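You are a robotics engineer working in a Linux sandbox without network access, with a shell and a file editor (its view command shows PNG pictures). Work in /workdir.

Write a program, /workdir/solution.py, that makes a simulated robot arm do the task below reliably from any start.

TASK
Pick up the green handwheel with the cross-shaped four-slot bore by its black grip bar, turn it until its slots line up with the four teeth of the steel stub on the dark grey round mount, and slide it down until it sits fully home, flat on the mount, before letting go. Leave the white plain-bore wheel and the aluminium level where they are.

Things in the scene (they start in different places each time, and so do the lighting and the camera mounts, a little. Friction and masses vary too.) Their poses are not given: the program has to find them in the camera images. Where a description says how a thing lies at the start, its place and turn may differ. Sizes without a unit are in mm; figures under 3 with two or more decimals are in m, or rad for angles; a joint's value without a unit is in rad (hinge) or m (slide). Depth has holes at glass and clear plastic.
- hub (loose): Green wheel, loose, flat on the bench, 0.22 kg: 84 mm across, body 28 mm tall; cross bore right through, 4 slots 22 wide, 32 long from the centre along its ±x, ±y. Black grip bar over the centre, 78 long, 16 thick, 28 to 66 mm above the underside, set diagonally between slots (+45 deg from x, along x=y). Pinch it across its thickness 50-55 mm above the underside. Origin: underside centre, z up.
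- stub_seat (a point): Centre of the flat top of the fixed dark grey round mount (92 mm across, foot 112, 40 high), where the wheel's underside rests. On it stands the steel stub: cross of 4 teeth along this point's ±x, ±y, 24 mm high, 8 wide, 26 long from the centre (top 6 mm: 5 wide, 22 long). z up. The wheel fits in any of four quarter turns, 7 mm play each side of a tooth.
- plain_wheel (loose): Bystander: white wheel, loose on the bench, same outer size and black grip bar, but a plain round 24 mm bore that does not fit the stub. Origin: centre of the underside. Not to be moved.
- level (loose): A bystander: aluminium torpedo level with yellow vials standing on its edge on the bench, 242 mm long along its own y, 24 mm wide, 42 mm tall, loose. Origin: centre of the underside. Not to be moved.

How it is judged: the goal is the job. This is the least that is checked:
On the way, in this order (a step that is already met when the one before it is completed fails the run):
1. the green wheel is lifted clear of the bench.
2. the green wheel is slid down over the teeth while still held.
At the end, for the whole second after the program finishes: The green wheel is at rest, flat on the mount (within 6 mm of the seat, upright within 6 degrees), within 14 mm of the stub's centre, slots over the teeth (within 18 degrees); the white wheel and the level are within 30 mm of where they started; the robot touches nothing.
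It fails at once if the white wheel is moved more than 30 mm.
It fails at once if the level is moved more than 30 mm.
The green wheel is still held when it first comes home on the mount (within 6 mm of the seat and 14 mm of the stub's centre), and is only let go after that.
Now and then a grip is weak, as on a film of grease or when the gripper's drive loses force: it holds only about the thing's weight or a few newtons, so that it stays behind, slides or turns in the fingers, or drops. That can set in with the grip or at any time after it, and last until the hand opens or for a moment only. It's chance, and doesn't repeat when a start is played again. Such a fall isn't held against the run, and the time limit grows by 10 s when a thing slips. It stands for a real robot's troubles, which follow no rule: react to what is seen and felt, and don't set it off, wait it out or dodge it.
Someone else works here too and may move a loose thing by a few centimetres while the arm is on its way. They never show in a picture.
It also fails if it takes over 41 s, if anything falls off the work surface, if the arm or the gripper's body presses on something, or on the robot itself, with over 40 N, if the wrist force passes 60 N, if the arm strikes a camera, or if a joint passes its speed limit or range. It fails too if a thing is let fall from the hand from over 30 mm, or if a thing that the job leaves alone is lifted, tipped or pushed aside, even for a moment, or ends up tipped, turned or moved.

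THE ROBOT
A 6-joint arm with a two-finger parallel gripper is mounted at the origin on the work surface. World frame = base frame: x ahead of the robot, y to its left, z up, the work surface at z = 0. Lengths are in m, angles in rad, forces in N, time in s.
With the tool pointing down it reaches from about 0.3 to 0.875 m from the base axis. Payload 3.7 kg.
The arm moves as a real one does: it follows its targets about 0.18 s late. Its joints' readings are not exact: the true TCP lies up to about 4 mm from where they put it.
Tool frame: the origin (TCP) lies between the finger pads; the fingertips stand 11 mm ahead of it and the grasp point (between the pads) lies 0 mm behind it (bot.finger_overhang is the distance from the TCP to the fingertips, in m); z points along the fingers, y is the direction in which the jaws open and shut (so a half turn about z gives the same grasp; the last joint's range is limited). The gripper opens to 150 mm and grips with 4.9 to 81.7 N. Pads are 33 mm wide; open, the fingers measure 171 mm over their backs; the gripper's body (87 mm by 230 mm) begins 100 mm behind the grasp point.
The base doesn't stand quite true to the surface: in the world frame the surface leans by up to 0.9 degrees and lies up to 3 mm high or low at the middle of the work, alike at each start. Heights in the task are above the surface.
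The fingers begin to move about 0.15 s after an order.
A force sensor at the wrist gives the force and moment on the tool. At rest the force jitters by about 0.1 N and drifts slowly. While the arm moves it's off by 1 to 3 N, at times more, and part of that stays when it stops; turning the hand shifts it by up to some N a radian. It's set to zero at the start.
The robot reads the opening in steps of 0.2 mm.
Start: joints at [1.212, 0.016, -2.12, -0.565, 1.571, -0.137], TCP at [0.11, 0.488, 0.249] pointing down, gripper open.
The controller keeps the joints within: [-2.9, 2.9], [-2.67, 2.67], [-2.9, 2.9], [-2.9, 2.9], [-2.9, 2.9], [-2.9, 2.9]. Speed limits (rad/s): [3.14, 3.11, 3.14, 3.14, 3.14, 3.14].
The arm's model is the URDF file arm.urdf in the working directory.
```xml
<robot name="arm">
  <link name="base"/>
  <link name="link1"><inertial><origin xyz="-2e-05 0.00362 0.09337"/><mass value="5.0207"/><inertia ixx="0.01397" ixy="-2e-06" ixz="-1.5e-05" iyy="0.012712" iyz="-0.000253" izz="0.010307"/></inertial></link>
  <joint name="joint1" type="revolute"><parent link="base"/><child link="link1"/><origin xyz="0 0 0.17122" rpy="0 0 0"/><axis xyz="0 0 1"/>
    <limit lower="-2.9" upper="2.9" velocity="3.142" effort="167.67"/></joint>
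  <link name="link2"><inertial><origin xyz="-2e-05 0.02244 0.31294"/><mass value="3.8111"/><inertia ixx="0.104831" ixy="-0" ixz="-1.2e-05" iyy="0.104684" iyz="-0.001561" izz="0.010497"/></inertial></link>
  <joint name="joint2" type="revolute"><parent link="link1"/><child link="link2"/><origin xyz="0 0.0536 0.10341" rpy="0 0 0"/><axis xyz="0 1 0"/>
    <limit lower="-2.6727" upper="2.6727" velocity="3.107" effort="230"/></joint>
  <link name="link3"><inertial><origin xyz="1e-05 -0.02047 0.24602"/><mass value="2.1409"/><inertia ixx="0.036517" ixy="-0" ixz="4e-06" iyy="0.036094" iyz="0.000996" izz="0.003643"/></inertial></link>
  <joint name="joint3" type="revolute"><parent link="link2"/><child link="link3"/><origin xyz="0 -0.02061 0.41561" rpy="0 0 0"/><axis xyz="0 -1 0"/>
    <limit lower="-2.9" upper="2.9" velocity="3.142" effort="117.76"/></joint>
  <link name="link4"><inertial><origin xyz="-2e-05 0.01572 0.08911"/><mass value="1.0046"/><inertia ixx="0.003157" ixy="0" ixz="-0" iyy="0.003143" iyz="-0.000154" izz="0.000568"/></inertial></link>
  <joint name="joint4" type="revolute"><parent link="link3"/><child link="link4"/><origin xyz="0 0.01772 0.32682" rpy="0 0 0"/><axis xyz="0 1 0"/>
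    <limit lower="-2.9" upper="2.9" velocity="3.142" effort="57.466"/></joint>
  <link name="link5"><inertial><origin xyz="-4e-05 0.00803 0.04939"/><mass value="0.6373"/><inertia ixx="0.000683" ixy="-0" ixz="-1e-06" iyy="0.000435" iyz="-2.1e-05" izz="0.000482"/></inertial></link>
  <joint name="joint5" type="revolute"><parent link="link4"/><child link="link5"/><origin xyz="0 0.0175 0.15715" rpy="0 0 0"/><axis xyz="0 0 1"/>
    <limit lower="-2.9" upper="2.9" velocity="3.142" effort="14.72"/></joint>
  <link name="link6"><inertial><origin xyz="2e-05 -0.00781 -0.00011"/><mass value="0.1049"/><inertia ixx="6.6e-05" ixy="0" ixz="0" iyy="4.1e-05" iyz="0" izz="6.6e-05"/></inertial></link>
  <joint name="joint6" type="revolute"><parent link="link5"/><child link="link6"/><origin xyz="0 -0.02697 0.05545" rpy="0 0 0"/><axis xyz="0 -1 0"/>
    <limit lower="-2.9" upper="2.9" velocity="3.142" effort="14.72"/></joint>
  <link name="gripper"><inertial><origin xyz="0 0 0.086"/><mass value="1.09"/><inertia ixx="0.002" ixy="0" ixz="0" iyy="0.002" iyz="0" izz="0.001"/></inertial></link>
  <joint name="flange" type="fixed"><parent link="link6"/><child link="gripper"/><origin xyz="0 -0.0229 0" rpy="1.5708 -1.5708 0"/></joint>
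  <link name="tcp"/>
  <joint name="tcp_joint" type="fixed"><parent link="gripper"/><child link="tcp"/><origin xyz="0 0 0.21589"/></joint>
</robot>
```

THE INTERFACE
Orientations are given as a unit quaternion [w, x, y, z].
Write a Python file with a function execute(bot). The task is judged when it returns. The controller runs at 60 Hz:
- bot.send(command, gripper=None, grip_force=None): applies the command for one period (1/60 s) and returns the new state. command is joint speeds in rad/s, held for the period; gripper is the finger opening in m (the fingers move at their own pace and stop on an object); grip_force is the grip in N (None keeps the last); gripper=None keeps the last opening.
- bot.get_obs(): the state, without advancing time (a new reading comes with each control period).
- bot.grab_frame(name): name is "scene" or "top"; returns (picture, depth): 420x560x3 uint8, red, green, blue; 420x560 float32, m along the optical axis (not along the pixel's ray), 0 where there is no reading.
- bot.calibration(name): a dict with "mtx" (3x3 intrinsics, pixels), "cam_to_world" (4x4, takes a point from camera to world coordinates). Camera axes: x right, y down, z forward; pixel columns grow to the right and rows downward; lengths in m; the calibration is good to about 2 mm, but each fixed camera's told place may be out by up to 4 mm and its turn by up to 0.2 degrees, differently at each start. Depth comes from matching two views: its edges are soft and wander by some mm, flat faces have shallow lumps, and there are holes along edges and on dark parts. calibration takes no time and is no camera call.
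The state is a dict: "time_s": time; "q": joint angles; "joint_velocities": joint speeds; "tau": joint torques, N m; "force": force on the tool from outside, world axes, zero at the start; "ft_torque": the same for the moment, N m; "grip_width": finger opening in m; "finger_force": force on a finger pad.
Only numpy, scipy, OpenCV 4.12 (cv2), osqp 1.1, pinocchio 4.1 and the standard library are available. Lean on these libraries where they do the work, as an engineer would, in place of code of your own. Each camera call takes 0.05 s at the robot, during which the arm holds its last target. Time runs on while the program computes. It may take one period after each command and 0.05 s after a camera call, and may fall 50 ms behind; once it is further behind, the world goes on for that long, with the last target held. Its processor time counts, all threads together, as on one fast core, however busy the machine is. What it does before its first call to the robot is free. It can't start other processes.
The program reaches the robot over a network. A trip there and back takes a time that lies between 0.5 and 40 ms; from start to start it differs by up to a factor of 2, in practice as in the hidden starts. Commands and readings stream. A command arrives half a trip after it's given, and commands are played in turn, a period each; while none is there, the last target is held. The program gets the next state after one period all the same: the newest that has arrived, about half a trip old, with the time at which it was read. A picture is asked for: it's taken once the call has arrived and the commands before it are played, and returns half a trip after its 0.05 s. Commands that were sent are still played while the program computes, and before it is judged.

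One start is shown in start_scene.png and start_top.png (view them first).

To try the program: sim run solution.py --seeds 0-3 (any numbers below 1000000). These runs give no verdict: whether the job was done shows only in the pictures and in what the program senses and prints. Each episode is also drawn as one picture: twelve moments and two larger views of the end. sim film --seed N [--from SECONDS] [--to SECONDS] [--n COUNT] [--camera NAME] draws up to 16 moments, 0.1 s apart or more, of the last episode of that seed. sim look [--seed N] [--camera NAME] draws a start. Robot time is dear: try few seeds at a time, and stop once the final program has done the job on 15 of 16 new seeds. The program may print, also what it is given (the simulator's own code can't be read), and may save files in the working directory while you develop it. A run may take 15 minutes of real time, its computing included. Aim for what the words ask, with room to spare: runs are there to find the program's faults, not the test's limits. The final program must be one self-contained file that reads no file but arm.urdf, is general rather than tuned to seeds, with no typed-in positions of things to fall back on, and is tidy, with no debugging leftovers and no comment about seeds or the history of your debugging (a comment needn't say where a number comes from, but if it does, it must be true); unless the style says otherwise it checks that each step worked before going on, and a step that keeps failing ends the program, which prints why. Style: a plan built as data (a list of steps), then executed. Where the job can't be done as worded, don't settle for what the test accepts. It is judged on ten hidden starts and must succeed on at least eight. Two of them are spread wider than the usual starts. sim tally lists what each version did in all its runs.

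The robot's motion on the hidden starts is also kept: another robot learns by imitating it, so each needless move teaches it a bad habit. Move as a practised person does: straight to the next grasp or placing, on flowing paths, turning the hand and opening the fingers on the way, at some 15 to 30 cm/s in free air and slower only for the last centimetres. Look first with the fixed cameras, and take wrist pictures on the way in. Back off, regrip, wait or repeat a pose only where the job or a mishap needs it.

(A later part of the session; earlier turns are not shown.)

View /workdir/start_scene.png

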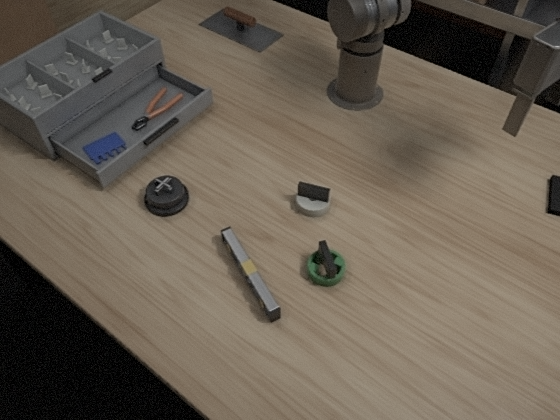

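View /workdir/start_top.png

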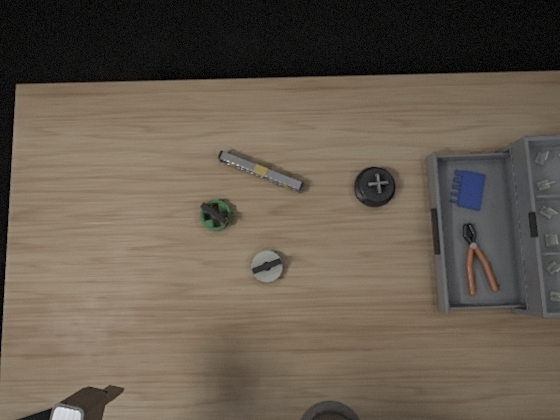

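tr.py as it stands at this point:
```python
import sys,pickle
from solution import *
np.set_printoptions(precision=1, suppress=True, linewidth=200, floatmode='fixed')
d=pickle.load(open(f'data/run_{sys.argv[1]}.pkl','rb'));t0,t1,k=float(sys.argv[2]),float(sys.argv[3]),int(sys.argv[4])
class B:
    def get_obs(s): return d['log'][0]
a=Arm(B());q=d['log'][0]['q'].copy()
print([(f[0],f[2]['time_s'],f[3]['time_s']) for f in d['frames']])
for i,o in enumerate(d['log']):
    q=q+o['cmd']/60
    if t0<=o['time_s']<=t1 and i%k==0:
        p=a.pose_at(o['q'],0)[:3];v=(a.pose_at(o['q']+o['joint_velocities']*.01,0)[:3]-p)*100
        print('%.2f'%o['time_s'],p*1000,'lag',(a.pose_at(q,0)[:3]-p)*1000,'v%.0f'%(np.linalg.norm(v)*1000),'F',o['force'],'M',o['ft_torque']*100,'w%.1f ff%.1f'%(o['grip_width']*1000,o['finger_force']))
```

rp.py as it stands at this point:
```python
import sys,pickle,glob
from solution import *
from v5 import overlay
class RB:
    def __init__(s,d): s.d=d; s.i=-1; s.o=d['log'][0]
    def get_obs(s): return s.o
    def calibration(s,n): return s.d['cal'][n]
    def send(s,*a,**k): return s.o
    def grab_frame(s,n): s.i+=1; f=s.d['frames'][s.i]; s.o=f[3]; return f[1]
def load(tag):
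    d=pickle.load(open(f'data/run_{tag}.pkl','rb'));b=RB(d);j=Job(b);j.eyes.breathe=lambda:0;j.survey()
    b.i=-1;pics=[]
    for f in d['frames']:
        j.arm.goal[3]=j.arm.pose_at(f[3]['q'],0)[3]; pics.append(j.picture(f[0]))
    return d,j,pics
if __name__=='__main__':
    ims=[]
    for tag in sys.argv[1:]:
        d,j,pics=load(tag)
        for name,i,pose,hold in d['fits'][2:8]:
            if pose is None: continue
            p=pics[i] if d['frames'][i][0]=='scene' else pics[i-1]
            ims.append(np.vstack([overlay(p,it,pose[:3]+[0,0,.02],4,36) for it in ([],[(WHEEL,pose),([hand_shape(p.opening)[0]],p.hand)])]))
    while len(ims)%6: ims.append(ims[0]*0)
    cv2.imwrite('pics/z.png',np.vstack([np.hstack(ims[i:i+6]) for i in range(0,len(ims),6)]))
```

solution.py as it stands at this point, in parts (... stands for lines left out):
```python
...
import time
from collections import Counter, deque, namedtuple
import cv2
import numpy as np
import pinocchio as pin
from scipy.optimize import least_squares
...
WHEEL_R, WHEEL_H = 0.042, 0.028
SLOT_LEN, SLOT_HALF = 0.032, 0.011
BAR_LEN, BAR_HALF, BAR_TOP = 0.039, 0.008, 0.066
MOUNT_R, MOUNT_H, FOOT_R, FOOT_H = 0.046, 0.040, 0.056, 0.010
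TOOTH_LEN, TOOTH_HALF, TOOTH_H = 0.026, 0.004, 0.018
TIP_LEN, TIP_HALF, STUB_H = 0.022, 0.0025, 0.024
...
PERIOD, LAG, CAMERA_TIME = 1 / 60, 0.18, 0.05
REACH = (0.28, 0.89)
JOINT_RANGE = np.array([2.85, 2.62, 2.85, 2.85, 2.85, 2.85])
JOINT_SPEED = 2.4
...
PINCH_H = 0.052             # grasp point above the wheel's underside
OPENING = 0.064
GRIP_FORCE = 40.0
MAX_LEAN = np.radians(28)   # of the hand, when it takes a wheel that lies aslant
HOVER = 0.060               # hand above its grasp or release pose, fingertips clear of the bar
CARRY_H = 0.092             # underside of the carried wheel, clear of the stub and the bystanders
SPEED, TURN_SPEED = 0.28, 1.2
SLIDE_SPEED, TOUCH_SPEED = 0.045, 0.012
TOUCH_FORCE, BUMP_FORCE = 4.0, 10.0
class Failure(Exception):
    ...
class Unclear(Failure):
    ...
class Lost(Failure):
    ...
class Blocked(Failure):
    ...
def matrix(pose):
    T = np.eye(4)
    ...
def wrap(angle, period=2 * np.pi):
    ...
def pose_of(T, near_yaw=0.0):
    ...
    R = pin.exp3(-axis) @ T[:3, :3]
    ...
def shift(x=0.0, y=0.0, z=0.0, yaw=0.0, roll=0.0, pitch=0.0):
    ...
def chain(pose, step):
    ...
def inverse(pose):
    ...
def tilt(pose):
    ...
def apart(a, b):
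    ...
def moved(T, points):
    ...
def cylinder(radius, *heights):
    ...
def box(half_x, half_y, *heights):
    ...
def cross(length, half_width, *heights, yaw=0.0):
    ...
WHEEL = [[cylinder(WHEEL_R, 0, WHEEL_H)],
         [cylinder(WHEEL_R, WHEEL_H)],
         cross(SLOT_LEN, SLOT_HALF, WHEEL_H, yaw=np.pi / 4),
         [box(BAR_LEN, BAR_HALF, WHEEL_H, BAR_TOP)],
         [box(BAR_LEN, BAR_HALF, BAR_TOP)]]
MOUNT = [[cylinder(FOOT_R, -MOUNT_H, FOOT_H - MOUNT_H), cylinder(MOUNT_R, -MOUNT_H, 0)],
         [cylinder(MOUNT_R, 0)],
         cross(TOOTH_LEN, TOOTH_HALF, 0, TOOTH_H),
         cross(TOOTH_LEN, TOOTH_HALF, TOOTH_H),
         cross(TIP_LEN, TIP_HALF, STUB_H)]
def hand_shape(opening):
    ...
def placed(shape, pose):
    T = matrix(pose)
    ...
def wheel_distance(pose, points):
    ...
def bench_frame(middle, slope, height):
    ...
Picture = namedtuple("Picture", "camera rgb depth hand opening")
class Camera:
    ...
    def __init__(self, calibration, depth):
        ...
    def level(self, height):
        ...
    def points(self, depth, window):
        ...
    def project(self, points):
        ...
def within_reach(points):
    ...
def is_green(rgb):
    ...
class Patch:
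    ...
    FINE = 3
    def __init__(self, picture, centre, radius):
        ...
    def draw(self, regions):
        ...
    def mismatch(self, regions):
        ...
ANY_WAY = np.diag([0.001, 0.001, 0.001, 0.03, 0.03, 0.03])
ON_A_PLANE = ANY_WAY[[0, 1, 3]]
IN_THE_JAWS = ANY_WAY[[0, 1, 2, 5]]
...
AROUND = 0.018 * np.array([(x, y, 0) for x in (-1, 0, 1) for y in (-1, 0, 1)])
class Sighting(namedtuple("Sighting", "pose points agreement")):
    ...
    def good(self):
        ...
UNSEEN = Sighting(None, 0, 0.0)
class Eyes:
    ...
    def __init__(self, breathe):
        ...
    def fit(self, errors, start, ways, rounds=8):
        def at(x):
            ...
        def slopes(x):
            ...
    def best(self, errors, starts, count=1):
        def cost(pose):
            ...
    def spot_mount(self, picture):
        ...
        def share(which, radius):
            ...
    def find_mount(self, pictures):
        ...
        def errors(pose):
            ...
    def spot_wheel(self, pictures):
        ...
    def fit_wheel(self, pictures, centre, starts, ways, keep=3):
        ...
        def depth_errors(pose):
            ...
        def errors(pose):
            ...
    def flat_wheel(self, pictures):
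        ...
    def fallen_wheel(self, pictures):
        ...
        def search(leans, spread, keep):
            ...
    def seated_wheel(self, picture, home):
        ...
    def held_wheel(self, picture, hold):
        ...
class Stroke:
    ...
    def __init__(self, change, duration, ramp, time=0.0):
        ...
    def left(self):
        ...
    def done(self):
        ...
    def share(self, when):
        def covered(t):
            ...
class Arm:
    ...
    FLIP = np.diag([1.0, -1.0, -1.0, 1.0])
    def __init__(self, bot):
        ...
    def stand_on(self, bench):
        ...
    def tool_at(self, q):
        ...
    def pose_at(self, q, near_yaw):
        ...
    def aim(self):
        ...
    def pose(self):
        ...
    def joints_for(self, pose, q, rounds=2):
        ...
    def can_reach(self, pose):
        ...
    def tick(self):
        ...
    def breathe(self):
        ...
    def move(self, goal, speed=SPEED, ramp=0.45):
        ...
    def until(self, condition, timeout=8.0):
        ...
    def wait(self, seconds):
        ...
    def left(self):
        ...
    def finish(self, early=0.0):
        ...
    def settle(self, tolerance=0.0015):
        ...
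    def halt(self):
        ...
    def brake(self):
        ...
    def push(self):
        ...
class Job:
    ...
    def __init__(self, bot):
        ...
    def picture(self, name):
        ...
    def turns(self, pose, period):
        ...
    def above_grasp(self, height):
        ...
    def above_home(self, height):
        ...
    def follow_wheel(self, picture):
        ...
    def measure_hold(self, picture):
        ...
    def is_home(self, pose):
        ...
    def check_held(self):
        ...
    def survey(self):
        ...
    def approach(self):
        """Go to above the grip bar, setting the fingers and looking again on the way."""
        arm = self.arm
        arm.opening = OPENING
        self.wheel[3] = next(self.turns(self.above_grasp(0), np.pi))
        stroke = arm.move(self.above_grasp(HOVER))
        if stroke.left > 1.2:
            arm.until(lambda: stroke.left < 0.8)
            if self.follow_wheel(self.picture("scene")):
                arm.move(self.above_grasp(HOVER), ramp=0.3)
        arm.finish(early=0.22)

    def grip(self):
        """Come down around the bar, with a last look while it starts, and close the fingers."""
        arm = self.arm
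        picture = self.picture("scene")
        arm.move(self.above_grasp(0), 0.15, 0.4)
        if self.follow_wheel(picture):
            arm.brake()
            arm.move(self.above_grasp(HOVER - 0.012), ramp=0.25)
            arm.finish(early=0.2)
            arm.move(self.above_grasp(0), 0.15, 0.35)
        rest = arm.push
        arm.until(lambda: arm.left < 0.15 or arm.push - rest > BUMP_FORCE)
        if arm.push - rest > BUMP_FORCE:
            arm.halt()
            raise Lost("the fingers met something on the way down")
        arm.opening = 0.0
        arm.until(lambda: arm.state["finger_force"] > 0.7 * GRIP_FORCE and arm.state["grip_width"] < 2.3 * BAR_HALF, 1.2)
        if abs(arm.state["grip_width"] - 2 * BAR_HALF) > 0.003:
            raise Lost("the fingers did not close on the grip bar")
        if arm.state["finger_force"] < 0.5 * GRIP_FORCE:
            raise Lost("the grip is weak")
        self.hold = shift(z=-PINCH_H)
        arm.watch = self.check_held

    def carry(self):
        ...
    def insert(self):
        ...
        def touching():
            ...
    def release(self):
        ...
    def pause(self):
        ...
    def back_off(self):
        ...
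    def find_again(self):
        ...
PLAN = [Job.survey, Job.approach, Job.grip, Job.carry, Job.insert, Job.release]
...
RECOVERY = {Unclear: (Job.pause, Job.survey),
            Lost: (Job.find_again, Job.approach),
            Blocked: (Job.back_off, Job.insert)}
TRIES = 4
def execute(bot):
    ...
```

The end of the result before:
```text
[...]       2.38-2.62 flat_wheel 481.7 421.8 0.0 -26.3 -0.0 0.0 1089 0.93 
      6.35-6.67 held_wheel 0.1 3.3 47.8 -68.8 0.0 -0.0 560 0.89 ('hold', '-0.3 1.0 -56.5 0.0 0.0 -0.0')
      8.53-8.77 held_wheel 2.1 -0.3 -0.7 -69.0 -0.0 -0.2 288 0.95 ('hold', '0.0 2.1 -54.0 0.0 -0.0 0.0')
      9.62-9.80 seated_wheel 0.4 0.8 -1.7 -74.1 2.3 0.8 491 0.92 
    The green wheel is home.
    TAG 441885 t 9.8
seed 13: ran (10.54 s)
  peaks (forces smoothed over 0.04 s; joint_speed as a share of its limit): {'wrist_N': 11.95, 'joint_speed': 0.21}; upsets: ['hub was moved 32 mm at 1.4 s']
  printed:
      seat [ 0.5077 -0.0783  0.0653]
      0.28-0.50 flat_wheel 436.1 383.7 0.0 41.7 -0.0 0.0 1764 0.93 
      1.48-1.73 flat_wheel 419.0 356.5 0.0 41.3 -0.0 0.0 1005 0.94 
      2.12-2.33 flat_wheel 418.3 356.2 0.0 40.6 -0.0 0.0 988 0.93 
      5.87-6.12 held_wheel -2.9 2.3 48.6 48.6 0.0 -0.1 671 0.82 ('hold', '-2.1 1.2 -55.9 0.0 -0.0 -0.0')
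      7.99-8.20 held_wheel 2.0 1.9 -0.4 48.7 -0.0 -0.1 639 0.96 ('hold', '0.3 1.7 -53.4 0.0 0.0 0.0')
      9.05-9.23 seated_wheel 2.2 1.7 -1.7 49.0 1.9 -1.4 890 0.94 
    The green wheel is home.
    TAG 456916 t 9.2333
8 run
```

```bash
cd /workdir; cat > up.py <<'E'
from rp import *
import sys
np.set_printoptions(precision=0,suppress=True)
for a in sys.argv[1:]:
    tag,t=a.split(':');t=float(t)
    d=pickle.load(open(f'data/run_{tag}.pkl','rb'));arm=Arm(RB(d));w=d['fits'][0][2]
    def at(t):
        o=min(d['log'],key=lambda o:abs(o['time_s']-t));p=arm.pose_at(o['q'],0)[:3]-w[:3];return 'xy %.0f z %.0f 3d %.0f'%(np.hypot(*p[:2])*1e3,p[2]*1e3,np.linalg.norm(p-[0,0,.033])*1e3)
    print(tag,'upset',at(t),'| looks',[at(f[2]['time_s']+.02) for f in d['frames'][2:4]])
E
python3 up.py 432895:2.5 446128:2.5 456916:1.4 459114:1.8
cat > pl.py <<'E'
from rp import *
ims=[]
for tag in sys.argv[1:]:
    d=pickle.load(open(f'data/run_{tag}.pkl','rb'));arm=Arm(RB(d))
    t=np.array([o['time_s'] for o in d['log']]);P=np.array([arm.pose_at(o['q'],0) for o in d['log']])
    V=np.array([np.linalg.norm(arm.pose_at(o['q']+.01*o['joint_velocities'],0)[:3]-p[:3])*100 for o,p in zip(d['log'],P)])
    im=np.full((330,1700,3),255,np.uint8);k=1690/max(t[-1],10)
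    for s in range(int(t[-1])+1): cv2.line(im,(int(s*k),0),(int(s*k),330),(220,220,220));cv2.putText(im,str(s),(int(s*k),12),0,.4,(0,0,0))
    for y,c in ((V*1000,(0,0,255)),(P[:,2]*1000,(255,0,0)),([o['grip_width']*1000 for o in d['log']],(0,150,0)),([200+o['force'][2]*5 for o in d['log']],(150,150,150)),([o['finger_force'] for o in d['log']],(200,0,200))):
        cv2.polylines(im,[np.int32(np.c_[t*k,325-np.array(y)])],False,c,1,cv2.LINE_AA)
    ims.append(im)
cv2.imwrite('pics/p.png',np.vstack(ims))
E
python3 pl.py 418956 446128 456916
```

View /workdir/pics/p.png

```text
432895 upset xy 123 z 146 3d 167 | looks ['xy 201 z 167 3d 241', 'xy 45 z 125 3d 103']
446128 upset xy 132 z 146 3d 174 | looks ['xy 203 z 163 3d 241', 'xy 45 z 125 3d 102']
456916 upset xy 212 z 199 3d 269 | looks ['xy 190 z 190 3d 247', 'xy 47 z 132 3d 110']
459114 upset xy 262 z 188 3d 304 | looks ['xy 199 z 170 3d 242', 'xy 45 z 125 3d 102']
```

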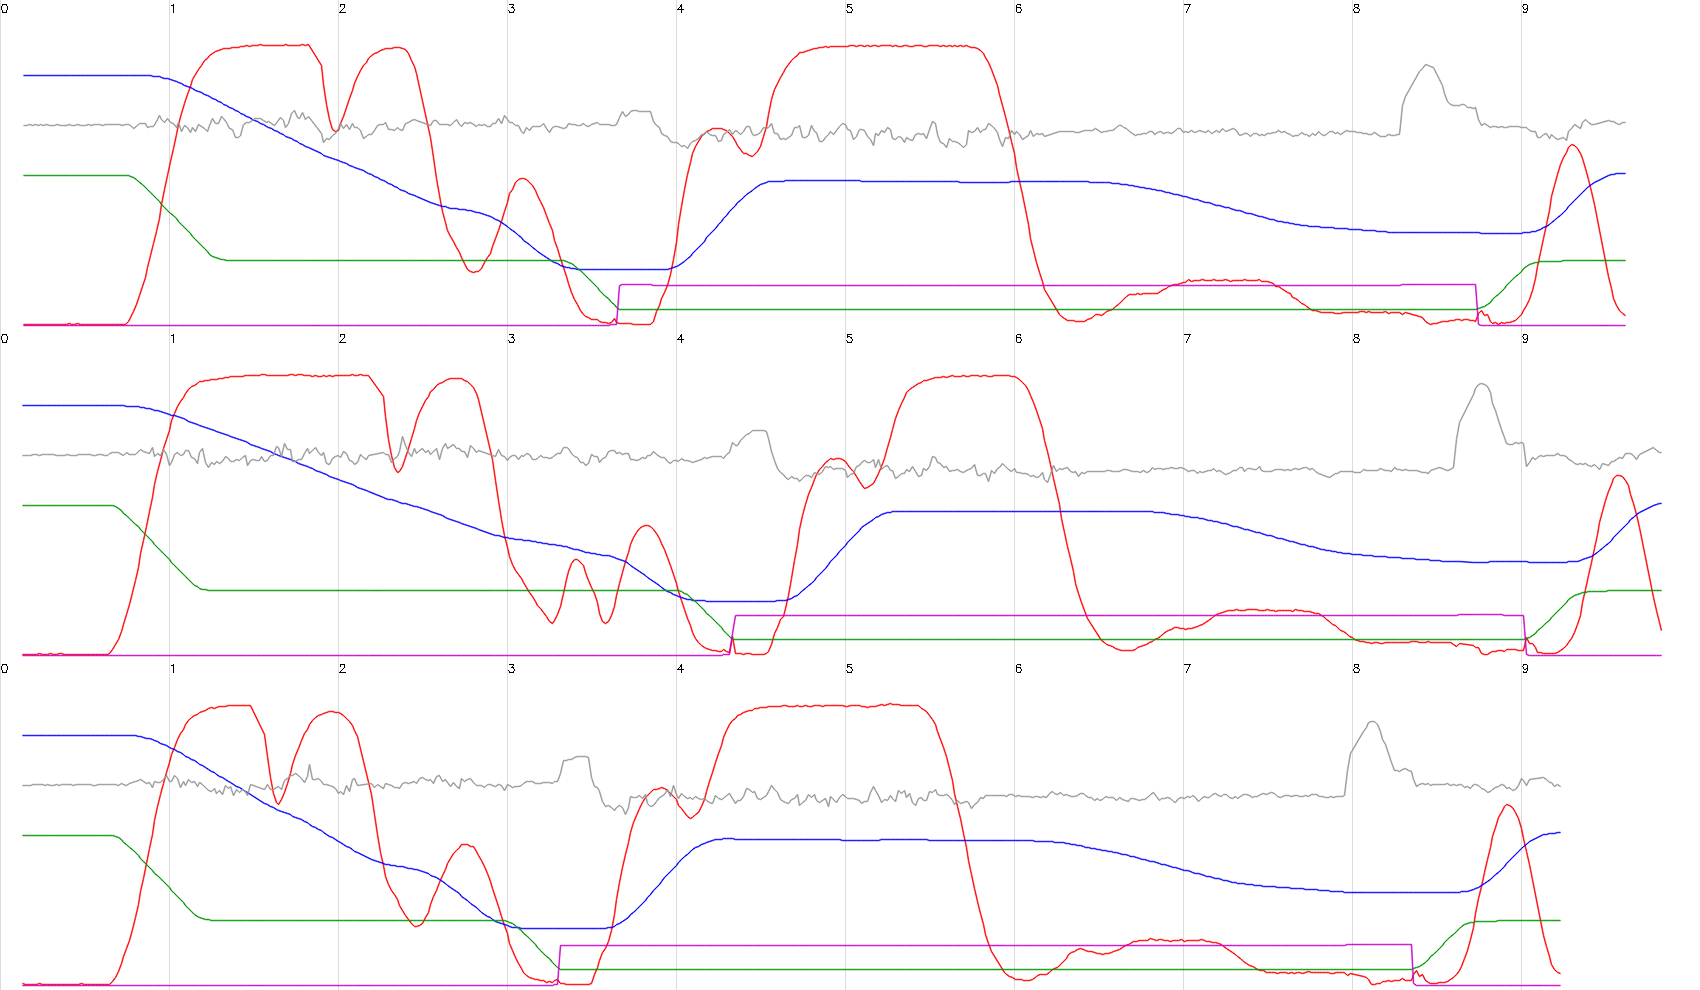

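```bash
cd /workdir; python3 - <<'E'
s=open('solution.py').read()
s=s.replace('''        stroke = arm.move(self.above_grasp(HOVER))
        if stroke.left > 1.2:
            arm.until(lambda: stroke.left < 0.8)
            if self.follow_wheel(self.picture("scene")):
                arm.move(self.above_grasp(HOVER), ramp=0.3)
''','''        arm.move(self.above_grasp(HOVER))
''').replace("setting the fingers and looking again on the way","turning the hand and setting the fingers on the way")
s=s.replace('''            arm.move(self.above_grasp(HOVER - 0.012), ramp=0.25)
            arm.finish(early=0.2)
''','''            arm.move(self.above_grasp(HOVER - 0.012), ramp=0.28)
            arm.finish(early=0.36)
''').replace("swing / 2","swing / 4")
open('solution.py','w').write(s)
E
cat > faults.py <<'E'

_F={}
def _tag(L): return '%d'%(abs(L.cal['top']['cam_to_world'][0,3])*1e6)
_job=[None]; _st={}
_oi=Job.__init__
def _ni(s,b): _oi(s,b); _job[0]=s
Job.__init__=_ni
def _kind(): return _FAULTS.get(_tag(_bot[0]),(None,0))
def _fault(L,g,f):
    j=_job[0]
    if not L.log or j.eyes.seat is None: return g,f
    k,v=_kind(); t=L.log[-1]['time_s']; held=j.arm.watch is not None
    if 't0' not in _st and held:
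        p=j.arm.pose; d=apart(p,j.eyes.seat)
        if (k=='lift') or (k in('dist','slide') and d<v and p[2]>0.135) or (k=='down' and d<0.02 and p[2]<v):
            _st['t0']=t; print('  FAULT',k,t,_u(p))
    if 't0' in _st and t-_st['t0']<(0.45 if k=='lift' else 0.04 if k=='slide' else 0.2): return (0.018 if k!='slide' else 0.017),f
    return g,f
_mh=Job.measure_hold
def _nmh(s,p):
    r=_mh(s,p); k,v=_kind()
    if k=='bias' and 'b' not in _st: _st['b']=1; s.hold[1]+=v; print('  FAULT bias')
    return r
Job.measure_hold=_nmh
E
cat solution.py wrap_tail.py faults.py > dev.py; cat >> dev.py <<'E'
_FAULTS={'418956':('dist',0.25),'428913':('dist',0.07),'445330':('down',0.138),'441885':('lift',0),'456916':('bias',0.0105),'446128':('slide',0.2)}
E
sim run dev.py --seeds 7,9,10,11,12,13
```

```text
seed 7: ran (15.35 s)
  peaks (forces smoothed over 0.04 s; joint_speed as a share of its limit): {'wrist_N': 11.91, 'joint_speed': 0.2}
  printed:
      seat [ 0.5643 -0.0068  1.4046]
      0.28-0.47 flat_wheel 524.2 427.7 0.0 34.4 -0.0 0.0 1907 0.94 
      2.29-2.53 flat_wheel 525.0 427.9 0.0 33.6 -0.0 0.0 1235 0.95 
      FAULT dist 4.9667 541.3 241.5 143.5 34.8 -0.0 0.1
    5.4 s, carry: the wheel slipped out of the fingers
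      6.40-6.86 fallen_wheel 3.0 184.9 -41.6 29.9 0.1 -0.1 1420 0.95 
      7.64-7.91 flat_wheel 567.4 178.2 0.0 30.3 -0.0 0.0 987 0.95 
      10.47-10.74 held_wheel -1.6 4.0 47.7 35.3 0.0 0.0 666 0.87 ('hold', '-0.8 1.8 -56.3 0.0 0.0 -0.0')
      12.62-12.94 held_wheel 1.4 -0.1 -1.3 35.5 -0.0 -0.2 662 0.96 ('hold', '-0.4 1.6 -54.6 0.0 -0.0 0.0')
      13.79-14.04 seated_wheel 1.7 0.4 -2.0 35.2 0.5 -1.1 1016 0.93 
    The green wheel is home.
    TAG 418956 t 14.0417
seed 9: ran (11.97 s)
  peaks (forces smoothed over 0.04 s; joint_speed as a share of its limit): {'wrist_N': 11.76, 'joint_speed': 0.5}; upsets: ['hub was moved 22 mm at 2.4 s']
  printed:
      seat [ 0.503  -0.1265  0.1784]
      0.23-0.47 flat_wheel 576.4 189.9 0.0 167.2 -0.0 0.0 1619 0.89 
      2.75-3.02 flat_wheel 558.2 179.3 0.0 168.1 -0.0 0.0 889 0.89 
      FAULT slide 5.5167 538.2 67.3 143.8 12.9 0.1 0.1
      6.37-6.65 held_wheel -1.0 3.6 28.0 54.4 0.1 0.1 615 0.92 ('hold', '0.2 0.9 -75.9 0.0 -0.0 0.0')
      7.30-7.50 held_wheel 0.7 -1.1 39.8 55.2 -0.1 -0.2 739 0.84 ('hold', '-0.6 0.8 -77.6 0.0 0.0 0.0')
      9.32-9.58 held_wheel 1.5 1.3 -1.7 55.2 -0.1 -0.2 732 0.93 ('hold', '1.0 1.5 -75.5 0.0 0.0 0.0')
      10.45-10.65 seated_wheel 1.2 1.6 -2.7 56.4 1.3 -1.5 826 0.93 
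    The green wheel is home.
      weak 4 4.2667 5.75
    TAG 446128 t 10.65
seed 10: ran (15.29 s)
  peaks (forces smoothed over 0.04 s; joint_speed as a share of its limit): {'wrist_N': 9.24, 'joint_speed': 0.31}
  printed:
      seat [ 0.5725 -0.0644  0.9437]
      0.32-0.58 flat_wheel 446.4 307.1 0.0 23.2 -0.0 0.0 1605 0.94 
      2.27-2.52 flat_wheel 447.6 307.3 0.0 24.3 -0.0 0.0 990 0.93 
      FAULT dist 5.4667 550.5 1.1 144.6 11.5 0.0 -0.1
    5.9 s, insert: the wheel slipped out of the fingers
      6.93-7.44 fallen_wheel 0.5 8.7 15.8 16.3 -21.7 -9.5 914 0.95 
      10.59-10.92 held_wheel -1.3 2.3 47.3 9.6 -1.7 -0.7 607 0.90 ('hold', '-1.1 2.7 -56.2 0.0 0.0 -0.0')
      12.63-12.92 held_wheel 2.2 -0.2 -0.1 9.1 -0.0 -0.2 445 0.94 ('hold', '0.2 2.6 -54.6 0.0 -0.0 0.0')
      13.77-13.97 seated_wheel 1.6 1.7 -0.9 6.2 0.6 -1.4 634 0.94 
    The green wheel is home.
      weak 6 3.4667 4.3333
    TAG 428913 t 13.975
seed 11: ran (16.46 s)
  peaks (forces smoothed over 0.04 s; joint_speed as a share of its limit): {'wrist_N': 6.79, 'joint_speed': 0.38}
  printed:
      seat [ 0.5756 -0.1554  0.1833]
      0.30-0.60 flat_wheel 476.9 110.7 0.0 13.8 -0.0 0.0 1390 0.93 
      2.78-3.03 flat_wheel 476.3 110.7 0.0 14.3 -0.0 0.0 846 0.94 
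      5.98-6.22 held_wheel -2.7 1.7 48.4 54.9 -0.0 -0.1 581 0.89 ('hold', '-1.5 0.9 -56.1 0.0 0.0 0.0')
      FAULT down 6.5833 576.5 -155.3 137.9 55.5 -0.0 -0.0
    7.0 s, insert: the wheel slipped out of the fingers
      8.08-8.47 fallen_wheel 6.2 -4.6 -1.9 57.0 0.7 -0.3 944 0.94 
      11.64-11.93 held_wheel -0.9 -1.5 49.7 55.6 0.0 0.0 608 0.85 ('hold', '-1.5 0.2 -54.1 0.0 -0.0 0.0')
      13.79-14.07 held_wheel 1.1 1.1 -1.4 55.5 -0.1 -0.2 614 0.95 ('hold', '-0.2 1.0 -52.9 0.0 -0.0 0.0')
      14.93-15.14 seated_wheel 0.0 1.4 -1.2 55.4 0.6 -0.8 883 0.94 
    The green wheel is home.
      weak 4 3.9833 10.3583
    TAG 445330 t 15.1417
seed 12: ran (14.58 s)
  peaks (forces smoothed over 0.04 s; joint_speed as a share of its limit): {'wrist_N': 10.88, 'joint_speed': 0.44}
  printed:
      seat [ 0.5754 -0.0654  1.1525]
      0.33-0.62 flat_wheel 481.0 423.7 0.0 -26.9 -0.0 0.0 1757 0.88 
      2.28-2.52 flat_wheel 480.8 421.7 0.0 -26.5 -0.0 0.0 1059 0.93 
      FAULT lift 3.5 481.4 424.1 53.4 153.2 0.1 -0.1
    4.2 s, carry: the wheel slipped out of the fingers
      4.58-5.02 fallen_wheel -93.5 489.9 -42.2 154.0 -0.4 -0.0 1077 0.92 
      5.70-5.90 flat_wheel 481.8 424.5 0.0 -26.1 -0.0 0.0 860 0.94 
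      9.67-9.95 held_wheel -0.2 3.7 47.3 111.3 0.0 -0.0 607 0.86 ('hold', '0.5 -0.7 -57.0 0.0 0.0 -0.0')
      11.88-12.15 held_wheel 2.4 -0.2 -0.7 111.0 -0.1 -0.2 275 0.94 ('hold', '0.3 -2.2 -54.0 0.0 -0.0 0.0')
      13.00-13.27 seated_wheel 0.7 0.1 -2.2 106.2 1.6 1.2 464 0.93 
    The green wheel is home.
      weak 4 3.4833 6.9
    TAG 441885 t 13.2667
seed 13: ran (14.79 s)
  peaks (forces smoothed over 0.04 s; joint_speed as a share of its limit): {'wrist_N': 12.25, 'joint_speed': 0.21}; upsets: ['hub was moved 32 mm at 1.5 s']
  printed:
      seat [ 0.5077 -0.0783  0.0653]
      0.32-0.60 flat_wheel 436.1 383.7 0.0 41.7 -0.0 0.0 1764 0.93 
      2.15-2.42 flat_wheel 418.2 356.2 0.0 41.0 -0.0 0.0 950 0.95 
    4.2 s, carry: the wheel slipped out of the fingers
      4.53-4.94 fallen_wheel -92.2 436.2 -42.2 40.5 0.2 -1.0 922 0.94 
      5.62-5.88 flat_wheel 415.6 358.3 0.0 39.9 -0.0 0.0 983 0.93 
      9.38-9.67 held_wheel -2.0 3.3 48.9 48.7 0.0 -0.1 648 0.85 ('hold', '-0.9 1.3 -55.6 0.0 -0.0 0.0')
      FAULT bias
      10.28-10.58 held_wheel 7.9 -5.9 42.5 48.7 -0.0 -0.1 685 0.83 ('hold', '-0.4 1.4 -55.8 0.0 0.0 -0.0')
      12.20-12.44 held_wheel 1.3 0.7 -0.8 48.7 -0.0 -0.1 655 0.95 ('hold', '0.6 1.6 -53.8 0.0 -0.0 0.0')
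      13.29-13.48 seated_wheel 2.0 1.0 -1.7 48.9 1.7 -1.5 889 0.94 
    The green wheel is home.
      weak 18 3.85 4.1333
    TAG 456916 t 13.4833
seed 7 drawn, picture: /workdir/pics/film_30_7.png
seed 9 drawn, picture: /workdir/pics/film_30_9.png
seed 10 drawn, picture: /workdir/pics/film_30_10.png
seed 11 drawn, picture: /workdir/pics/film_30_11.png
seed 12 drawn, picture: /workdir/pics/film_30_12.png
seed 13 drawn, picture: /workdir/pics/film_30_13.png
6 run
```

View /workdir/pics/film_30_10.png

```bash
cd /workdir; python3 pl.py 446128 428913 445330 456916 418956; python3 tr.py 456916 3.6 4.5 3; python3 tr.py 446128 6.2 7.4 4
```

View /workdir/pics/p.png

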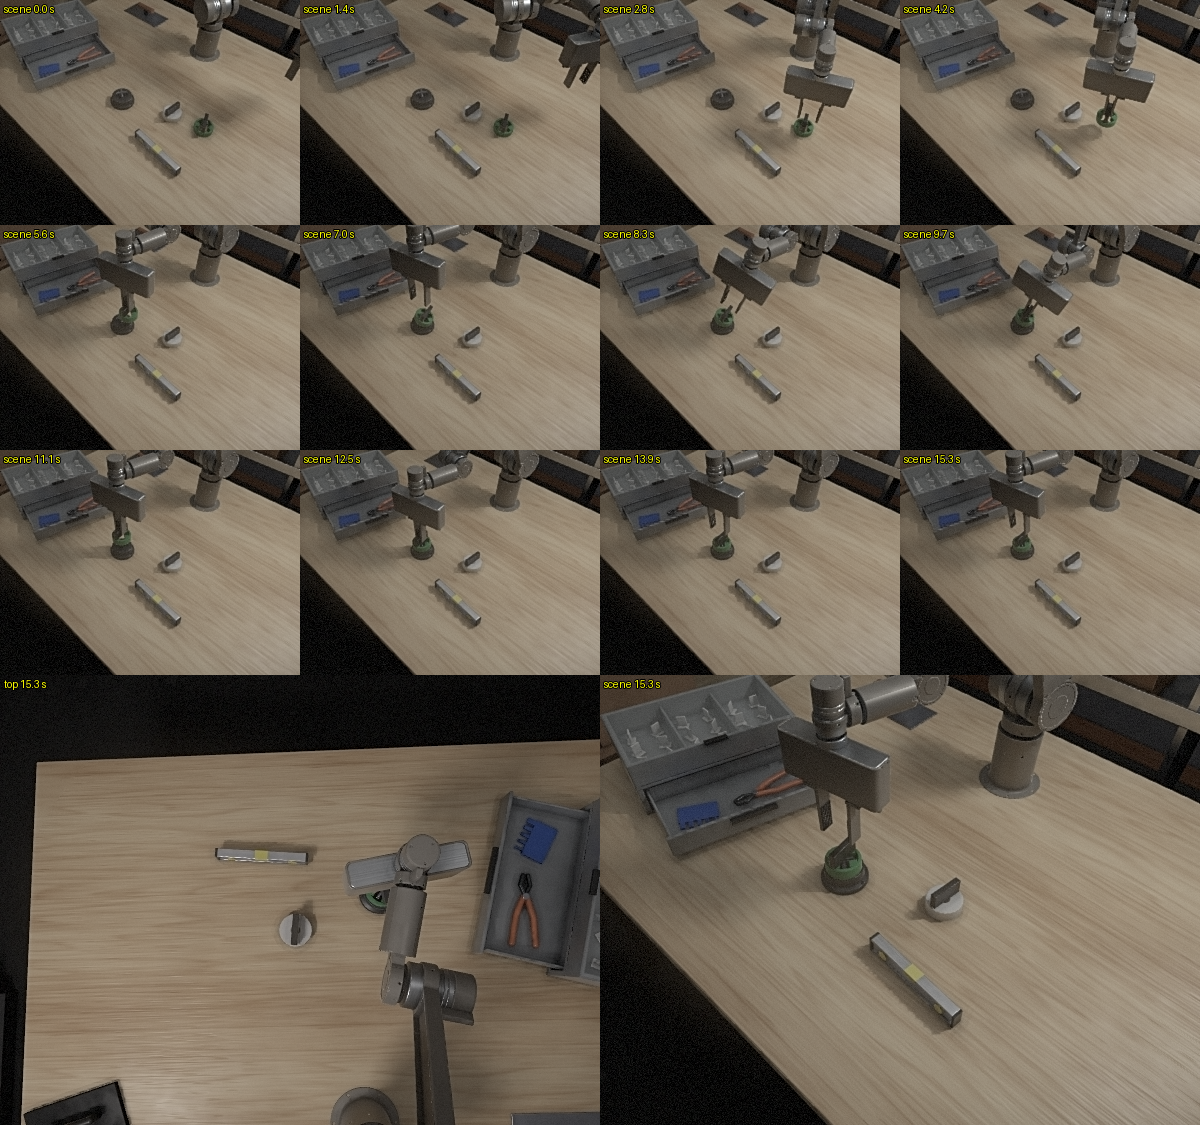

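```text
[('top', 0.0, 0.0583), ('scene', 0.0583, 0.1167), ('scene', 2.15, 2.2167), ('scene', 4.5333, 4.6), ('top', 4.6, 4.6583), ('scene', 5.625, 5.6833), ('scene', 9.3833, 9.45), ('scene', 10.2833, 10.35), ('scene', 12.2, 12.2583), ('scene', 13.2917, 13.35)]
3.60 [419.3 356.2  56.5] lag [-0.5 -0.3 -1.5] v3 F [1.6 1.9 0.4] M [-1.5 -1.3 -0.4] w26.0 ff0.0
3.65 [419.5 356.1  56.4] lag [-0.8 -0.1 -1.5] v6 F [2.2 0.2 1.5] M [-40.3 -22.4  -0.6] w17.1 ff1.0
3.70 [419.5 356.2  56.4] lag [-0.8 -0.3 -1.4] v1 F [-0.4 -0.1  5.1] M [-54.2  47.0  -0.3] w15.8 ff40.0
3.75 [419.6 356.2  56.4] lag [-0.8 -0.3 -0.7] v0 F [-1.1 -0.4  7.0] M [-60.4  69.4  -0.3] w15.8 ff40.0
3.80 [419.5 356.2  56.4] lag [-0.7 -0.3  1.5] v0 F [-0.8 -0.3  6.7] M [-57.0  65.6   0.3] w15.8 ff40.0
3.85 [419.5 356.2  56.4] lag [-0.7 -0.3  5.8] v4 F [ 2.3  2.5 -0.3] M [ 13.4 -20.5  -2.4] w16.0 ff22.8
3.90 [418.9 355.9  56.5] lag [-0.0  0.0 12.2] v25 F [ 2.1  2.4 -1.2] M [  8.0 -13.1  -4.2] w16.0 ff13.0
3.95 [417.9 355.2  57.5] lag [ 1.1  0.6 19.5] v45 F [ 1.0  1.8 -1.2] M [-10.8 -13.2  -1.8] w16.0 ff12.2
4.00 [417.4 354.8  60.7] lag [ 1.8  1.0 26.0] v89 F [ 2.3  0.4 -2.2] M [-13.9 -10.5  -1.5] w16.0 ff12.1
4.05 [417.4 354.8  66.2] lag [ 1.8  0.9 30.4] v129 F [ 1.1  0.4 -2.5] M [-12.5 -11.2  -2.3] w16.0 ff12.1
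4.10 [417.7 355.0  73.5] lag [ 1.7  0.6 33.1] v161 F [ 1.6  1.6 -2.6] M [-11.3  -9.7  -2.0] w16.0 ff12.1
4.15 [418.1 355.3  82.1] lag [ 1.4  0.0 34.5] v183 F [ 2.6  2.7 -1.8] M [ 0.2 -1.9 -1.7] w11.0 ff0.0
4.20 [418.7 355.5  91.6] lag [ 1.1 -0.8 34.4] v195 F [ 0.9  3.2 -2.1] M [-0.2 -1.7 -2.3] w3.8 ff0.0
4.25 [419.2 355.6 101.4] lag [ 0.7 -1.3 31.4] v199 F [ 0.6  2.6 -0.8] M [-0.2 -1.7 -0.6] w1.3 ff0.0
4.30 [419.7 355.6 111.2] lag [ 0.3 -1.5 24.8] v191 F [1.6 1.4 0.2] M [-1.2 -2.3 -1.3] w0.6 ff0.0
4.35 [420.2 355.5 120.2] lag [-0.3 -1.4 16.3] v167 F [0.8 2.4 0.1] M [-0.7 -1.9 -1.5] w3.4 ff0.0
4.40 [420.8 355.5 127.5] lag [-0.8 -1.4  9.0] v122 F [1.6 1.2 1.4] M [-0.5 -2.0 -1.1] w10.1 ff0.0
4.45 [421.1 355.4 132.3] lag [-1.1 -1.3  4.2] v71 F [1.1 0.5 1.8] M [-0.6 -1.9 -2.0] w18.2 ff0.0
4.50 [420.9 355.1 134.8] lag [-0.9 -1.1  1.7] v31 F [1.6 2.0 0.9] M [-1.1 -0.7 -2.5] w26.8 ff0.0
[('top', 0.0, 0.0583), ('scene', 0.0583, 0.1167), ('scene', 2.75, 2.8167), ('scene', 6.3667, 6.4333), ('scene', 7.3, 7.3667), ('scene', 9.3167, 9.3833), ('scene', 10.45, 10.5167)]
6.20 [ 508.0 -109.5  143.4] lag [ -3.2 -17.6  -0.0] v151 F [-1.0 -1.5 -5.2] M [-15.3  -0.1   3.3] w15.0 ff40.0
6.27 [ 506.2 -117.6  143.4] lag [-1.4 -9.8 -0.0] v97 F [-0.3 -2.1 -2.8] M [-14.5  -0.1   3.2] w15.0 ff40.0
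6.33 [ 505.1 -122.3  143.4] lag [-0.3 -5.1 -0.0] v52 F [-1.2 -1.8 -3.3] M [-9.5 -0.0  2.2] w15.0 ff40.0
6.47 [ 504.5 -125.8  143.6] lag [ 0.3 -1.6 -0.2] v12 F [-0.4 -1.2 -3.4] M [-2.2 -1.7  2.0] w15.0 ff40.0
6.53 [ 504.7 -126.3  143.8] lag [ 0.1 -1.1 -0.8] v7 F [-0.2 -0.6 -3.2] M [ 0.6 -2.4  2.6] w15.0 ff40.0
6.60 [ 504.9 -126.5  143.9] lag [-0.1 -0.8 -1.8] v4 F [-0.8 -0.9 -3.2] M [-0.2 -2.5  1.1] w15.0 ff40.0
6.67 [ 505.1 -126.8  143.7] lag [-0.3 -0.6 -3.4] v7 F [-0.9 -0.5 -2.8] M [ 0.7 -0.7  2.3] w15.0 ff40.0
6.73 [ 505.5 -127.1  143.3] lag [-0.8 -0.3 -4.3] v13 F [-0.9 -1.3 -3.1] M [ 1.1 -3.0  1.9] w15.0 ff40.0
6.80 [ 505.8 -127.3  142.4] lag [-1.0 -0.1 -2.6] v20 F [-0.7 -1.4 -3.1] M [-0.4 -5.2  2.3] w15.0 ff40.0
6.87 [ 505.5 -127.3  140.9] lag [-0.5 -0.2  1.6] v22 F [-0.7 -1.6 -3.3] M [ 0.6 -2.5  2.6] w15.0 ff40.0
6.93 [ 505.1 -127.3  140.4] lag [-0.0 -0.4  6.1] v4 F [-0.0 -1.6 -2.5] M [-0.6 -8.5  2.8] w15.0 ff40.0
7.00 [ 504.5 -127.2  140.8] lag [ 0.8 -0.7  9.9] v20 F [-1.8 -1.2 -3.5] M [ 1.7 -0.7  1.9] w15.0 ff40.0
7.07 [ 504.2 -127.2  143.1] lag [ 1.2 -0.8 11.1] v52 F [-0.4 -0.5 -4.0] M [2.2 1.2 2.4] w15.0 ff40.0
7.13 [ 504.9 -127.6  147.2] lag [ 0.7 -0.5  9.2] v69 F [-0.6 -1.4 -4.0] M [ 1.0 -2.6  1.6] w15.0 ff40.0
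7.20 [ 505.7 -128.0  151.6] lag [-0.1 -0.1  5.6] v61 F [ 0.1 -1.8 -3.6] M [-0.1 -3.9  1.6] w15.0 ff40.0
7.27 [ 506.2 -128.3  154.9] lag [-0.6  0.1  2.4] v39 F [-0.6 -1.2 -3.5] M [-0.0 -5.0  1.2] w15.0 ff40.0
7.40 [ 506.0 -128.3  157.3] lag [-0.5  0.2 -0.0] v5 F [-0.8 -1.7 -2.8] M [ 0.8 -1.4  2.0] w15.0 ff40.0
```

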